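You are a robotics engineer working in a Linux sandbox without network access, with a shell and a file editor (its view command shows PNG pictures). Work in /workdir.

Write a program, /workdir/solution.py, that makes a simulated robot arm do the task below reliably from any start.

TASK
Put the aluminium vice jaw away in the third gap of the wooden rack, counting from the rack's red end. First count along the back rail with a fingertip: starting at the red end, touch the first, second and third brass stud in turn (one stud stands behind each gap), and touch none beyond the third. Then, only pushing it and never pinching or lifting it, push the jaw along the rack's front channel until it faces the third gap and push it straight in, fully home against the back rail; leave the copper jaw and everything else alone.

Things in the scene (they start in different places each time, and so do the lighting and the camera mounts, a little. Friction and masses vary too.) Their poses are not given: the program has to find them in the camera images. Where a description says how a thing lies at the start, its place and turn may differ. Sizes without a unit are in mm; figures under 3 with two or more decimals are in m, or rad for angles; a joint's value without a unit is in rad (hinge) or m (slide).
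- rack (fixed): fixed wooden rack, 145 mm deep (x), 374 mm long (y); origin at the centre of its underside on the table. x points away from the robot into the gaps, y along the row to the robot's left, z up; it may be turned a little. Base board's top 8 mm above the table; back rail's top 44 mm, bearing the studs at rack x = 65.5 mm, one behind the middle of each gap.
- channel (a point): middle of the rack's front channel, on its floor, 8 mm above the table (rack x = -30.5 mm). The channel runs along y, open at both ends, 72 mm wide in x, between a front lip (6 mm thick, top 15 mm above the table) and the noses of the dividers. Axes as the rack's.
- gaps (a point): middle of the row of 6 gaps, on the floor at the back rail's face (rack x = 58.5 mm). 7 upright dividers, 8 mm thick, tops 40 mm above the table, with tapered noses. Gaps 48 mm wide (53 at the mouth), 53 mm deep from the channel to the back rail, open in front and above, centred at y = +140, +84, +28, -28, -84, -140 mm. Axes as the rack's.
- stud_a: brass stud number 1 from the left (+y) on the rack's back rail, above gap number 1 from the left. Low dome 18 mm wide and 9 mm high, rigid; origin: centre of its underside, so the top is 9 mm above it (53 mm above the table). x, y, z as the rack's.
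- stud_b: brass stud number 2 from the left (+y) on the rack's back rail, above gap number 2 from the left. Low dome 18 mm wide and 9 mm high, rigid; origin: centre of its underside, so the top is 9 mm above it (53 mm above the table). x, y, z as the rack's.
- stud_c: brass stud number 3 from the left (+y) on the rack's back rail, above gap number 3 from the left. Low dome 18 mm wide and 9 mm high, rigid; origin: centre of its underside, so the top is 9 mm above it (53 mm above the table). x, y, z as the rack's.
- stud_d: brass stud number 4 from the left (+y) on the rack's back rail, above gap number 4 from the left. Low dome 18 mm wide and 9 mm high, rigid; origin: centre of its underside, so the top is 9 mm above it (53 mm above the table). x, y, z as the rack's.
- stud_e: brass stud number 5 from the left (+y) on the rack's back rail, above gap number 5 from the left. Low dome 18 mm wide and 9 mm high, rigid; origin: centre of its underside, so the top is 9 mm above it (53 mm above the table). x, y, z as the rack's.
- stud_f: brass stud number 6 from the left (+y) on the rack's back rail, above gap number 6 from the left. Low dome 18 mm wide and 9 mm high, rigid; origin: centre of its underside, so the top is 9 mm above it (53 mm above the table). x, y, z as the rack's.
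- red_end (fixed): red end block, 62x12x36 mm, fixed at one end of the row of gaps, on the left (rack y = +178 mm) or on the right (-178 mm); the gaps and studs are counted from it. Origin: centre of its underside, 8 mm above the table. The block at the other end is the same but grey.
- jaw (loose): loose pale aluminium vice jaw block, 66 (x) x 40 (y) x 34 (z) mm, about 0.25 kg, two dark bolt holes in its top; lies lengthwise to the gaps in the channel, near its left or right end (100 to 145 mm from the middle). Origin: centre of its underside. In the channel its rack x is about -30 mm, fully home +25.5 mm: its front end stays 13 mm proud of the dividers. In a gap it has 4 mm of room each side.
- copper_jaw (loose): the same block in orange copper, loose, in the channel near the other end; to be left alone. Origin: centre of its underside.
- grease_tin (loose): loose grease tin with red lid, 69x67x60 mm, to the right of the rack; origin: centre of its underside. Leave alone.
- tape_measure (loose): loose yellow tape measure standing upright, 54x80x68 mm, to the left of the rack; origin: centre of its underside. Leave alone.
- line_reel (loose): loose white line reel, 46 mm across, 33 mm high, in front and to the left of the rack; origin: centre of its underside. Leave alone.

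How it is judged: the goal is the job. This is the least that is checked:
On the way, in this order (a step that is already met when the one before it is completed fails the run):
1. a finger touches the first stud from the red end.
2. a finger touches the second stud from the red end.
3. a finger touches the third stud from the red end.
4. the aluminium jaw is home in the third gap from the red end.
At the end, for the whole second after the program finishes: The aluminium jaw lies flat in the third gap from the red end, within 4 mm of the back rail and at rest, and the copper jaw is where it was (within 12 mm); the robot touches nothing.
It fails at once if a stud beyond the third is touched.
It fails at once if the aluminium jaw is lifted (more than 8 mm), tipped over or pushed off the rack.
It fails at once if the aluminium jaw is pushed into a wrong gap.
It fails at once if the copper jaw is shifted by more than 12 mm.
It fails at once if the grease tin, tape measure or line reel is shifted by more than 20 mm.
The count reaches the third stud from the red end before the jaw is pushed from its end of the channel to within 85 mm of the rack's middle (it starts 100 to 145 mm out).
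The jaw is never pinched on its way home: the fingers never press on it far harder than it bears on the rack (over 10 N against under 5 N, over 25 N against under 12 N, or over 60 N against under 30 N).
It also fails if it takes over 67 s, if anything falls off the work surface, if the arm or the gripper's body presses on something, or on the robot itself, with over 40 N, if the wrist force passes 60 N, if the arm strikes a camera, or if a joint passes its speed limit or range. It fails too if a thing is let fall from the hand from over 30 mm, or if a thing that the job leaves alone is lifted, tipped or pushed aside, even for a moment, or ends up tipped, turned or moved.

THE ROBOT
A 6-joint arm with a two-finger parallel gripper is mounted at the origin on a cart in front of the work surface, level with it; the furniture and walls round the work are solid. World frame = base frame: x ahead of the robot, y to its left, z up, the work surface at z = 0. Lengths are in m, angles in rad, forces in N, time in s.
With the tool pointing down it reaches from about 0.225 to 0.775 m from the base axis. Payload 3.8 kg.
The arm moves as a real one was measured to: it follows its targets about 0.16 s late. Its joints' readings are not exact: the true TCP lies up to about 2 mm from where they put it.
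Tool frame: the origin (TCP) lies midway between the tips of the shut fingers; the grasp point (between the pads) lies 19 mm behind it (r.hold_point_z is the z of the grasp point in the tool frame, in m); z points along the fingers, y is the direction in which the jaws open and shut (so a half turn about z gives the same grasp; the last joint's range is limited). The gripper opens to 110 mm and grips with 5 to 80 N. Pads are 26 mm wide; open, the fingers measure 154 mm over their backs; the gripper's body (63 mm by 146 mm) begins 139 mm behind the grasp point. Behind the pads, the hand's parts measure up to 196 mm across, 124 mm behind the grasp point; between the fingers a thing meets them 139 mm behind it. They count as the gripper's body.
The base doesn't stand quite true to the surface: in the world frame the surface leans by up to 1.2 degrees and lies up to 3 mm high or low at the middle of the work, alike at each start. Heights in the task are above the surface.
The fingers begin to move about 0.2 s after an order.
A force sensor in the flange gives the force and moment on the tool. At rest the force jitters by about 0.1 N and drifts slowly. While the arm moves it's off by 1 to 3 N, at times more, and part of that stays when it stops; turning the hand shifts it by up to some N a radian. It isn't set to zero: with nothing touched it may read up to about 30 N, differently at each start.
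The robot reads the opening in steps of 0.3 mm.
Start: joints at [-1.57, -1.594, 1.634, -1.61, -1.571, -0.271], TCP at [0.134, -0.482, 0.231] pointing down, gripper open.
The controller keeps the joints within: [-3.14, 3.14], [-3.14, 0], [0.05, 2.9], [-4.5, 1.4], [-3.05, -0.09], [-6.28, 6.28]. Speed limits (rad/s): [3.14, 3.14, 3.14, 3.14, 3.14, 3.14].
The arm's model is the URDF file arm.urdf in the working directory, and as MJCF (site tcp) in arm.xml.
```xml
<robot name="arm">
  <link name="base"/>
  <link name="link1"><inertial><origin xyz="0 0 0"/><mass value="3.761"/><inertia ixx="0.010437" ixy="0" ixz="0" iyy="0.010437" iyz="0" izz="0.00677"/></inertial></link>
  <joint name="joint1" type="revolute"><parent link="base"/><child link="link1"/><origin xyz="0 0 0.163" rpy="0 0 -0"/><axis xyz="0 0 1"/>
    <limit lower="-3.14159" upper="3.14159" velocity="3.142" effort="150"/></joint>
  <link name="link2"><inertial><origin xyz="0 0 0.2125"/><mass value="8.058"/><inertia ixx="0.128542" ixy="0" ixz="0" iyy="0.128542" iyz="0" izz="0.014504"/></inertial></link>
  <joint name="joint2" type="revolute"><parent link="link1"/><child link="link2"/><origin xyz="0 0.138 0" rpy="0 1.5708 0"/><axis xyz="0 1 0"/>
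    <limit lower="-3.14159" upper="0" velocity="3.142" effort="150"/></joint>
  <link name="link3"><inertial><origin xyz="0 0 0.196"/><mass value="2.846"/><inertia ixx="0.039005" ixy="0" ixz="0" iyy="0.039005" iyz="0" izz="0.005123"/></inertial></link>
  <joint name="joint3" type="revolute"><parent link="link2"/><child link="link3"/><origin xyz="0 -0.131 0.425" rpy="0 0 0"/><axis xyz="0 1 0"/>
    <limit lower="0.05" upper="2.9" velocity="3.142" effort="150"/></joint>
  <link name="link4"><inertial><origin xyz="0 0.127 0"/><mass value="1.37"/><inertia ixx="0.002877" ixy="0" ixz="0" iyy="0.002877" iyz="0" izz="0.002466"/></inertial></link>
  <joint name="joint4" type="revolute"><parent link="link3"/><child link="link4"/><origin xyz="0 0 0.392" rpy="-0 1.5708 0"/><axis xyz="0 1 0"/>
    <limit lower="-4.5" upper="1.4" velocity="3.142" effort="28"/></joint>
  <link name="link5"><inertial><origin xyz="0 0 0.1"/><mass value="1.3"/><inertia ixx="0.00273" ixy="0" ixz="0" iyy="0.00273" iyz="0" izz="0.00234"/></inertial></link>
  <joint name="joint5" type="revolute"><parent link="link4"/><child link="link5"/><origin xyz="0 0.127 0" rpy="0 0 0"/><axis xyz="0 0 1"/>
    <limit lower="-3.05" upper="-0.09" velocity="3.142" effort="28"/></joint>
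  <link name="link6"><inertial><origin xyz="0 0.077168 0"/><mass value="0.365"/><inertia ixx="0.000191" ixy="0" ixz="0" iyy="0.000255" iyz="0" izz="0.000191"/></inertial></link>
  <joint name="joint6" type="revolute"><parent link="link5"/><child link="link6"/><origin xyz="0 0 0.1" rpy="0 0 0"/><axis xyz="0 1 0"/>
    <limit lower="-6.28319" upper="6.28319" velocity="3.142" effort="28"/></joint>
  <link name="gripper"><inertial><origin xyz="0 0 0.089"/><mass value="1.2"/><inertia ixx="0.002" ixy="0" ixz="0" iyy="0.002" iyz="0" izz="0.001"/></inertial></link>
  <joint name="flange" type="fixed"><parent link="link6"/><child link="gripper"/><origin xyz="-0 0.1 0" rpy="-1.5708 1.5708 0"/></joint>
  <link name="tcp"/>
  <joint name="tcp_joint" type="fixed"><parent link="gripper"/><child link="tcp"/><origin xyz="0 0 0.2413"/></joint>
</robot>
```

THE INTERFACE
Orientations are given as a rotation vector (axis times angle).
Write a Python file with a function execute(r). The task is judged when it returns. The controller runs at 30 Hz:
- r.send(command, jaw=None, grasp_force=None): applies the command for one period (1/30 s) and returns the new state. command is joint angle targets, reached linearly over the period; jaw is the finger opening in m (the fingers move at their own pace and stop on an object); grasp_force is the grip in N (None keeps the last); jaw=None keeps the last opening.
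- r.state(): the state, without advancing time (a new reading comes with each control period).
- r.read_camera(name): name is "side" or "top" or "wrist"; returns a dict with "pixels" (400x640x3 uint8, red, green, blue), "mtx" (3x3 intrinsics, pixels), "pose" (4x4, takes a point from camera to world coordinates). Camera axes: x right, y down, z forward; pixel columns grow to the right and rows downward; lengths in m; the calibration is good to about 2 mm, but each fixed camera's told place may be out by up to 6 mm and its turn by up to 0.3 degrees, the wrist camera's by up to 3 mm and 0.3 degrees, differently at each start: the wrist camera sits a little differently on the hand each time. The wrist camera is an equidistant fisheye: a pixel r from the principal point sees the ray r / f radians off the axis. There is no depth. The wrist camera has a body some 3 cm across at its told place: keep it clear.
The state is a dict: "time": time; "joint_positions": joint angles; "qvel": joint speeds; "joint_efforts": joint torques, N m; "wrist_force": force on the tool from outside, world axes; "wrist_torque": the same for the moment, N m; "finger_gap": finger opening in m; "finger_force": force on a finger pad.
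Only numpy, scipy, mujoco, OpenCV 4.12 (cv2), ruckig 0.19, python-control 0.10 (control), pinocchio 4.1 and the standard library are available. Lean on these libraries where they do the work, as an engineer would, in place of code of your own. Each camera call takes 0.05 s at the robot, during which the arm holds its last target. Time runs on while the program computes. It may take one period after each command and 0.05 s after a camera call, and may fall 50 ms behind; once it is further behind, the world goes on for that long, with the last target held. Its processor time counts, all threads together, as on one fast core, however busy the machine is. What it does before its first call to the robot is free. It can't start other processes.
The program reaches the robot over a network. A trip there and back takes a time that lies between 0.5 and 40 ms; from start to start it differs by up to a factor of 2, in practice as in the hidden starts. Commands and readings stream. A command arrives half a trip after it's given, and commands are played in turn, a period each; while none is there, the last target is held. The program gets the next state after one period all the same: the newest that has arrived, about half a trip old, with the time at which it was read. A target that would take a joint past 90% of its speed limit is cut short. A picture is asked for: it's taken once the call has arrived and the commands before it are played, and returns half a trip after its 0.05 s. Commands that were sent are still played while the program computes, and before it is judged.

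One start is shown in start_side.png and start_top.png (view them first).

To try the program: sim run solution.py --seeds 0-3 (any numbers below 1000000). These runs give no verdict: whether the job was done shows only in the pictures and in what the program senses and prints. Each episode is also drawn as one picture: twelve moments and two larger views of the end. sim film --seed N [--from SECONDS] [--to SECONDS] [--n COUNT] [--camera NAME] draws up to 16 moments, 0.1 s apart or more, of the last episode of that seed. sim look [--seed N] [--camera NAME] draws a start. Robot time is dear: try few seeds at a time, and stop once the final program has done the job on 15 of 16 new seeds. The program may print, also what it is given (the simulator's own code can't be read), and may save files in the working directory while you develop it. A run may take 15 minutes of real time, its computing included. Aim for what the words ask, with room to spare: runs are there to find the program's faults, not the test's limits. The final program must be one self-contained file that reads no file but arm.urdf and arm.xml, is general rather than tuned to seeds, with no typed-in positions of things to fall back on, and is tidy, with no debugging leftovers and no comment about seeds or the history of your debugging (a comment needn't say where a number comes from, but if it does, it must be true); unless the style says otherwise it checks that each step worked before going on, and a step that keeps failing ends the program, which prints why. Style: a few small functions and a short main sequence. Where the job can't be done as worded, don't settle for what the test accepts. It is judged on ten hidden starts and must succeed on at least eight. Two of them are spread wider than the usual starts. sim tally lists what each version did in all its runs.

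View /workdir/start_side.png

View /workdir/start_top.png

```bash
cd /workdir; ls -la; cat arm.xml; sim --help; sim run --help; sim look --help; sim film --help; nproc
```

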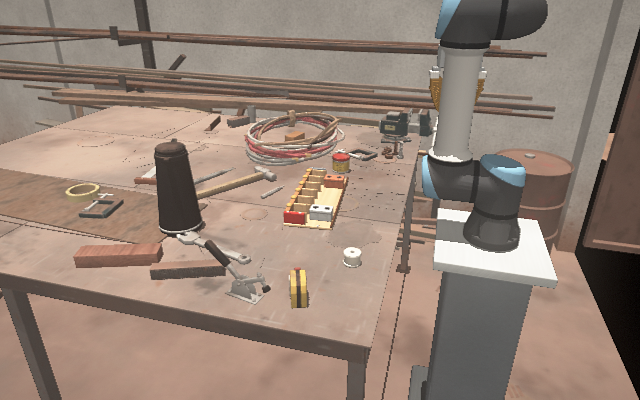

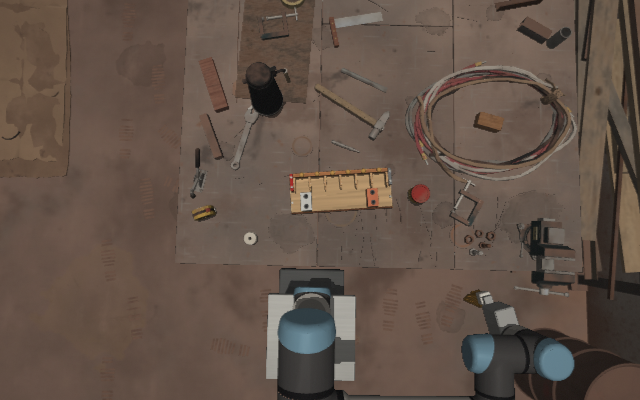

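```text
total 652
drwxr-xr-x  3 agent agent   4096 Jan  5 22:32 .
drwxr-xr-x 23 root  root    4096 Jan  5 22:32 ..
-rw-r--r--  1 agent agent   2853 Jan  1  1970 arm.urdf
-rw-r--r--  1 agent agent   1907 Jan  1  1970 arm.xml
drwxr-xr-x  2 agent agent   4096 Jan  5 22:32 pics
-rw-r--r--  1 agent agent 355348 Jan  1  1970 start_side.png
-rw-r--r--  1 agent agent 288863 Jan  1  1970 start_top.png
<mujoco model="arm">
  <compiler angle="radian" eulerseq="XYZ"/>
  <worldbody>
    <body name="link1" pos="0 0 0.163" euler="0 0 -0">
      <joint name="joint1" axis="0 0 1" range="-3.14159 3.14159" armature="2.93"/>
      <inertial pos="0 0 0" mass="3.761" fullinertia="0.010437 0.010437 0.00677 0 0 0"/>
      <body name="link2" pos="0 0.138 0" euler="0 1.5708 0">
        <joint name="joint2" axis="0 1 0" range="-3.14159 0" armature="2.94"/>
        <inertial pos="0 0 0.2125" mass="8.058" fullinertia="0.128542 0.128542 0.014504 0 0 0"/>
        <body name="link3" pos="0 -0.131 0.425" euler="0 0 0">
          <joint name="joint3" axis="0 1 0" range="0.05 2.9" armature="2.6"/>
          <inertial pos="0 0 0.196" mass="2.846" fullinertia="0.039005 0.039005 0.005123 0 0 0"/>
          <body name="link4" pos="0 0 0.392" euler="-0 1.5708 0">
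            <joint name="joint4" axis="0 1 0" range="-4.5 1.4" armature="0.307"/>
            <inertial pos="0 0.127 0" mass="1.37" fullinertia="0.002877 0.002877 0.002466 0 0 0"/>
            <body name="link5" pos="0 0.127 0" euler="0 0 0">
              <joint name="joint5" axis="0 0 1" range="-3.05 -0.09" armature="0.302"/>
              <inertial pos="0 0 0.1" mass="1.3" fullinertia="0.00273 0.00273 0.00234 0 0 0"/>
              <body name="link6" pos="0 0 0.1" euler="0 0 0">
                <joint name="joint6" axis="0 1 0" range="-6.28319 6.28319" armature="0.292"/>
                <inertial pos="0 0.077168 0" mass="0.365" fullinertia="0.000191 0.000255 0.000191 0 0 0"/>
                <body name="gripper" pos="-0 0.1 0" euler="-1.5708 1.5708 0">
                  <inertial pos="0 0 0.089" mass="1.2" diaginertia="0.002 0.002 0.001"/>
                  <site name="tcp" pos="0 0 0.2413"/>
                </body>
              </body>
            </body>
          </body>
        </body>
      </body>
    </body>
  </worldbody>
</mujoco>usage: sim [-h] {run,look,film,tally} ...

positional arguments:
  {run,look,film,tally}

options:
  -h, --help            show this help message and exit
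usage: sim run [-h] [--seeds SEEDS] [--film] program

positional arguments:
  program

options:
  -h, --help     show this help message and exit
  --seeds SEEDS
  --film
usage: sim look [-h] [--seed SEED] [--camera CAMERA]

options:
  -h, --help       show this help message and exit
  --seed SEED
  --camera CAMERA
usage: sim film [-h] [--seed SEED] [--from START] [--to STOP] [--n N]
                [--camera CAMERA]

options:
  -h, --help       show this help message and exit
  --seed SEED
  --from START
  --to STOP
  --n N
  --camera CAMERA
4
```

```bash
cd /workdir; for s in 1 2 3; do sim look --seed $s --camera top; done; sim look --seed 0 --camera wrist; sim look --seed 4; ls pics; python -c "import matplotlib, PIL"
```

```text
picture: /workdir/pics/look_1.png
picture: /workdir/pics/look_2.png
picture: /workdir/pics/look_3.png
picture: /workdir/pics/look_4.png
picture: /workdir/pics/look_5.png
look_1.png
look_2.png
look_3.png
look_4.png
look_5.png
```

```bash
cd /workdir; python -c "
import cv2,numpy as np
I=[cv2.imread(f'pics/look_{i}.png') for i in range(1,6)]
print([i.shape for i in I])
cv2.imwrite('m.png',np.vstack([np.hstack(I[:2]),np.hstack(I[2:4])]))"
```

View /workdir/m.png

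View /workdir/pics/look_5.png

```text
[(400, 640, 3), (400, 640, 3), (400, 640, 3), (400, 640, 3), (400, 640, 3)]
```

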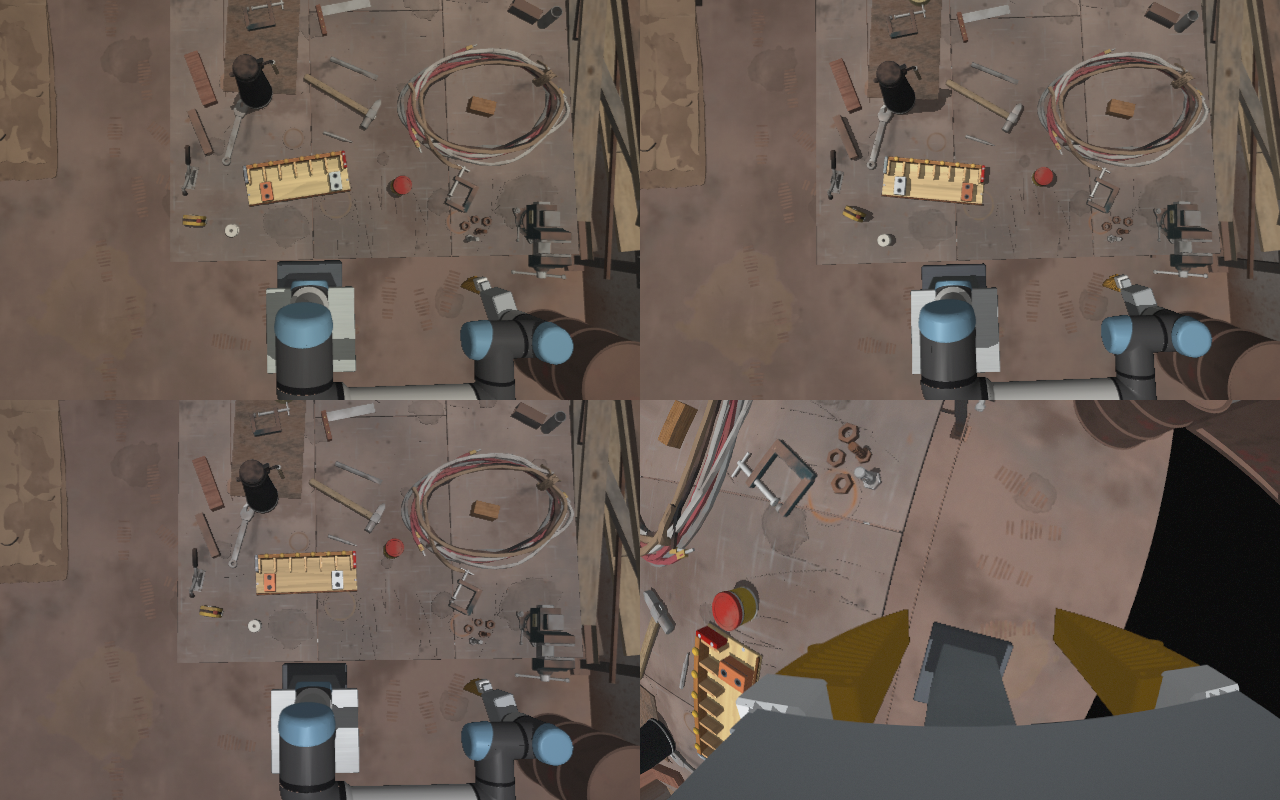

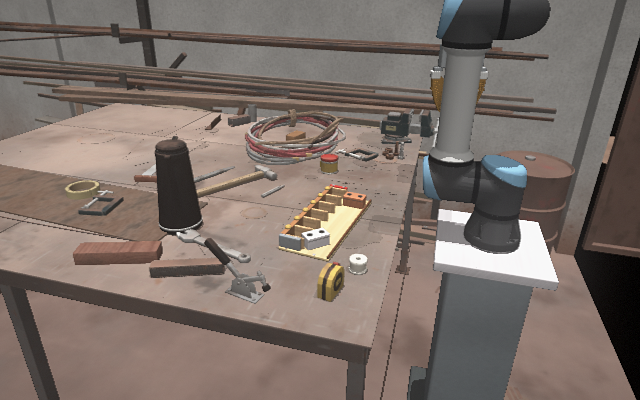

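```bash
cd /workdir; mkdir -p dev; cat > dev/p0.py <<'E'
import numpy as np, pickle, mujoco, time
def execute(r):
    np.set_printoptions(precision=4,suppress=True)
    m=mujoco.MjModel.from_xml_path('arm.xml');d=mujoco.MjData(m)
    s=r.state();print(s)
    d.qpos[:]=s['joint_positions'];mujoco.mj_kinematics(m,d)
    T=np.eye(4);T[:3,:3]=d.site_xmat[0].reshape(3,3);T[:3,3]=d.site_xpos[0];print(T)
    o={}
    for n in('top','side','wrist'):
        c=r.read_camera(n);o[n]=c;print(n,c['mtx'],c['pose'],sep='\n')
    print(np.linalg.inv(T)@c['pose'])
    pickle.dump(o,open('dev/s_%d.pkl'%(int(o['top']['pixels'].sum())%100000),'wb'))
E
sim run dev/p0.py --seeds 0; ls dev
```

```text
seed 0: ran (1.47 s)
  peaks (forces smoothed over 0.04 s; joint_speed as a share of its limit): {'wrist_N': 0.02, 'joint_speed': 0.0}
  printed:
    {'time': 0.0, 'joint_positions': array([-1.5703, -1.5943,  1.6338, -1.6103, -1.5708, -0.2713]), 'qvel': array([ 0.0003, -0.0002, -0.0019,  0.0012, -0.0015,  0.0003]), 'joint_efforts': array([ -0.4295, -23.1456, -24.5863,  -2.8356,  -0.0332,   0.0027]), 'wrist_force': array([  6.0048,  10.9276, -18.2646]), 'wrist_torque': array([ 0.3722, -0.3808, -0.105 ]), 'finger_force': 0.0, 'finger_gap': 0.11046600000000001}
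    [[-0.2685  0.9633 -0.      0.1342]
     [ 0.9633  0.2685  0.     -0.4816]
     [ 0.      0.     -1.      0.2311]
     [ 0.      0.      0.      1.    ]]
    top
    [[373.5612   0.     311.6821]
     [  0.     373.5612 201.3857]
     [  0.       0.       1.    ]]
    [[ 0.0027 -0.9962  0.0865  0.3751]
     [-1.     -0.0022  0.0059  0.0035]
     [-0.0057 -0.0865 -0.9962  1.3679]
     [ 0.      0.      0.      1.    ]]
    side
    [[443.0985   0.     326.2771]
     [  0.     443.0985 190.6444]
     [  0.       0.       1.    ]]
    [[-0.9708 -0.0755  0.2278  0.1662]
     [-0.2384  0.4132 -0.8789  1.1545]
     [-0.0277 -0.9075 -0.4191  0.6151]
     [ 0.      0.      0.      1.    ]]
    wrist
    [[309.7069   0.     321.4377]
     [  0.     309.7069 195.3833]
     [  0.       0.       1.    ]]
    [[-0.9633 -0.263  -0.0542  0.166 ]
     [-0.2685  0.9443  0.1903 -0.5402]
     [ 0.0011  0.1978 -0.9802  0.4531]
     [ 0.      0.      0.      1.    ]]
    [[-0.      0.9802  0.1978 -0.0649]
     [-1.      0.0002 -0.0011  0.0148]
     [-0.0011 -0.1978  0.9802 -0.222 ]
     [ 0.      0.      0.      1.    ]]
1 run
p0.py
s_54826.pkl
```

```bash
cd /workdir; cat > dev/base.py <<'E'
import cv2
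import mujoco
import numpy as np
from scipy.spatial.transform import Rotation
DT=1/30
MODEL = mujoco.MjModel.from_xml_path("arm.xml")
DATA = mujoco.MjData(MODEL)
def fk(q):
    DATA.qpos[:] = q
    mujoco.mj_kinematics(MODEL, DATA)
    return DATA.site_xpos[0].copy(), DATA.site_xmat[0].reshape(3, 3).copy()
def ik(pose, q):
    goal = Rotation.from_euler("yz", [np.pi, pose[3]]).as_matrix()
    jac = np.zeros((6, 6))
    for _ in range(30):
        p, R = fk(q)
        e = np.r_[pose[:3] - p, cv2.Rodrigues(goal @ R.T)[0].ravel()]
        if np.abs(e).max() < 2e-5: return q
        mujoco.mj_comPos(MODEL, DATA)
        mujoco.mj_jacSite(MODEL, DATA, jac[:3], jac[3:], 0)
        dq=np.linalg.solve(jac, e)
        q = q + dq*min(1,0.3/np.abs(dq).max())
    raise RuntimeError('ik')
class Arm:
    def __init__(s,r):
        s.r=r; s.q=np.array(r.state()['joint_positions'])
    def go(s,pose,T,jaw=None):
        q1=ik(np.array(pose),s.q);q0=s.q
        for u in np.linspace(0,1,int(T/DT)+1)[1:]:
            s.r.send(q0+(q1-q0)*u**3*(10-15*u+6*u*u),jaw=jaw)
        s.q=q1
        for _ in range(14): s.r.send(q1)
E
cat dev/base.py > dev/p1.py; cat >> dev/p1.py <<'E'
import pickle
def execute(r):
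    a=Arm(r);o={}
    c=o['top']=r.read_camera('top')
    h=cv2.cvtColor(c['pixels'],cv2.COLOR_RGB2HSV)
    m=cv2.morphologyEx(cv2.inRange(h,(13,80,150),(30,200,255)),cv2.MORPH_CLOSE,np.ones((5,5)))
    k=max(cv2.findContours(m,0,1)[0],key=cv2.contourArea)[:,0]
    d=np.c_[k,np.ones(len(k))]@np.linalg.inv(c['mtx']).T@c['pose'][:3,:3].T
    P=c['pose'][:3,3]+d*((0.02-c['pose'][2,3])/d[:,2:])
    ctr,sz,ang=cv2.minAreaRect((P[:,:2]*1000).astype('f4'));print(ctr,sz,ang)
    yaw=np.radians((ang+45)%90-45);ctr=np.array(ctr)/1000
    R=np.array([[np.cos(yaw),-np.sin(yaw)],[np.sin(yaw),np.cos(yaw)]])
    def W(x,y,z,t):return [*(ctr+R@[x,y]),z,yaw+t]
    def snap(n,cam='wrist'):
        o[n]=r.read_camera(cam);o[n]['state']=r.state()
    a.go(W(-.09,0,.22,0),2,jaw=0)
    a.go(W(-.09,0,.08,0),1);snap('a')
    a.go(W(0,-.06,.10,np.pi/2),1.5,jaw=.03);snap('b')
    a.go(W(0,.06,.10,-np.pi/2),2.5);snap('c')
    a.go(W(-.09,0,.3,0),1.5,jaw=0)
    a.go([.3,.65,.45,0],2.5);snap('f1','side')
    a.go([.3,.65,.45,np.pi/2+.25],1.5);snap('f2','side')
    a.go([.3,.65,.45,.25],1.5);snap('f3','side')
    pickle.dump(o,open('dev/survey0.pkl','wb'))
E
sim run dev/p1.py --seeds 0; python -c "
import pickle,cv2,numpy as np
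o=pickle.load(open('dev/survey0.pkl','rb'))
g=lambda n:o[n]['pixels'][...,::-1]
cv2.imwrite('m.png',np.vstack([np.hstack([g('b'),g('c')]),np.hstack([g('f2'),g('f3')])]))
cv2.imwrite('a.png',cv2.resize(g('a'),None,fx=2.5,fy=2.5,interpolation=cv2.INTER_CUBIC))"
```

View /workdir/m.png

View /workdir/a.png

```text
seed 0: stopped at 11.07 s: the program stopped with an error, or used up its computing time (11.07 s)
  peaks (forces smoothed over 0.04 s; joint_speed as a share of its limit): {'wrist_N': 1.3, 'joint_speed': 0.79}
  printed:
    Traceback (most recent call last):
      File "/workdir/dev/p1.py", line 53, in execute
        a.go([.3,.65,.45,0],2.5);snap('f1','side')
        ~~~~^^^^^^^^^^^^^^^^^^^^
      File "/workdir/dev/p1.py", line 28, in go
        q1=ik(np.array(pose),s.q);q0=s.q
      File "/workdir/dev/p1.py", line 23, in ik
        raise RuntimeError('ik')
    RuntimeError: ik
    (572.5289916992188, -68.46897888183594) (367.9119567871094, 144.9860382080078) 81.31348419189453
seed 0 drawn, picture: /workdir/pics/film_2_0.png
1 run
Traceback (most recent call last):
  File "<string>", line 3, in <module>
    o=pickle.load(open('dev/survey0.pkl','rb'))
                  ~~~~^^^^^^^^^^^^^^^^^^^^^^^^
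FileNotFoundError: [Errno 2] No such file or directory: 'dev/survey0.pkl'
```

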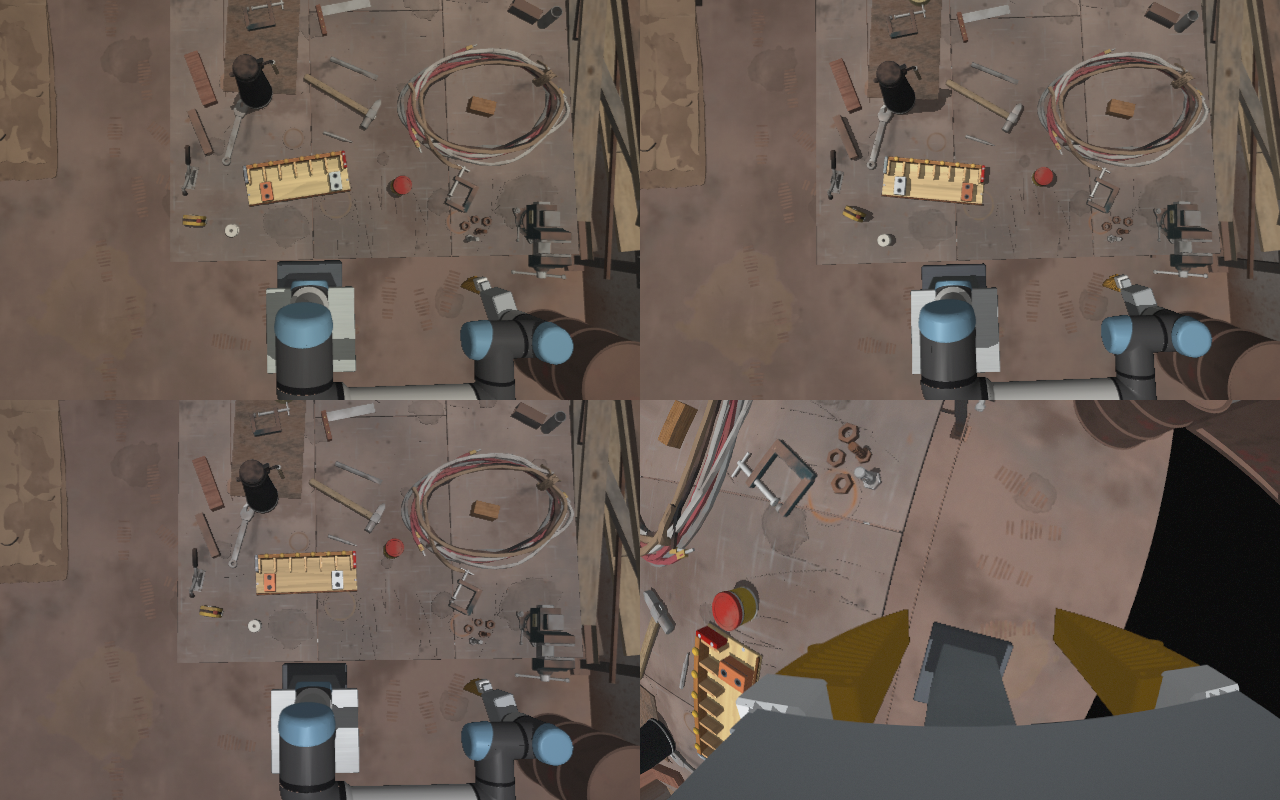

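```text
The path /workdir/a.png does not exist. Please provide a valid path.
```

```bash
cd /workdir; sed -i 's/\.3,\.65,\.45/.3,.6,.33/' dev/p1.py; python -c "
exec(open('dev/base.py').read()); print(ik(np.array([.3,.6,.33,0]),np.array([0,-1.59,1.63,-1.6,-1.57,-.27])))" && sim run dev/p1.py --seeds 0; python -c "
import pickle,cv2,numpy as np
o=pickle.load(open('dev/survey0.pkl','rb'))
g=lambda n:o[n]['pixels'][...,::-1]
cv2.imwrite('m.png',np.vstack([np.hstack([g('b'),g('c')]),np.hstack([g('f2'),g('f3')])]))
cv2.imwrite('a.png',cv2.resize(g('a'),None,fx=2.5,fy=2.5,interpolation=cv2.INTER_CUBIC))"
```

View /workdir/m.png

View /workdir/a.png

```text
[ 0.90604075 -1.11732386  0.78939494 -1.24287188 -1.57079855  0.90603708]
seed 0: ran (19.46 s)
  peaks (forces smoothed over 0.04 s; joint_speed as a share of its limit): {'wrist_N': 1.3, 'joint_speed': 0.79}
  printed:
    (572.5289916992188, -68.46897888183594) (367.9119567871094, 144.9860382080078) 81.31348419189453
seed 0 drawn, picture: /workdir/pics/film_3_0.png
1 run
```

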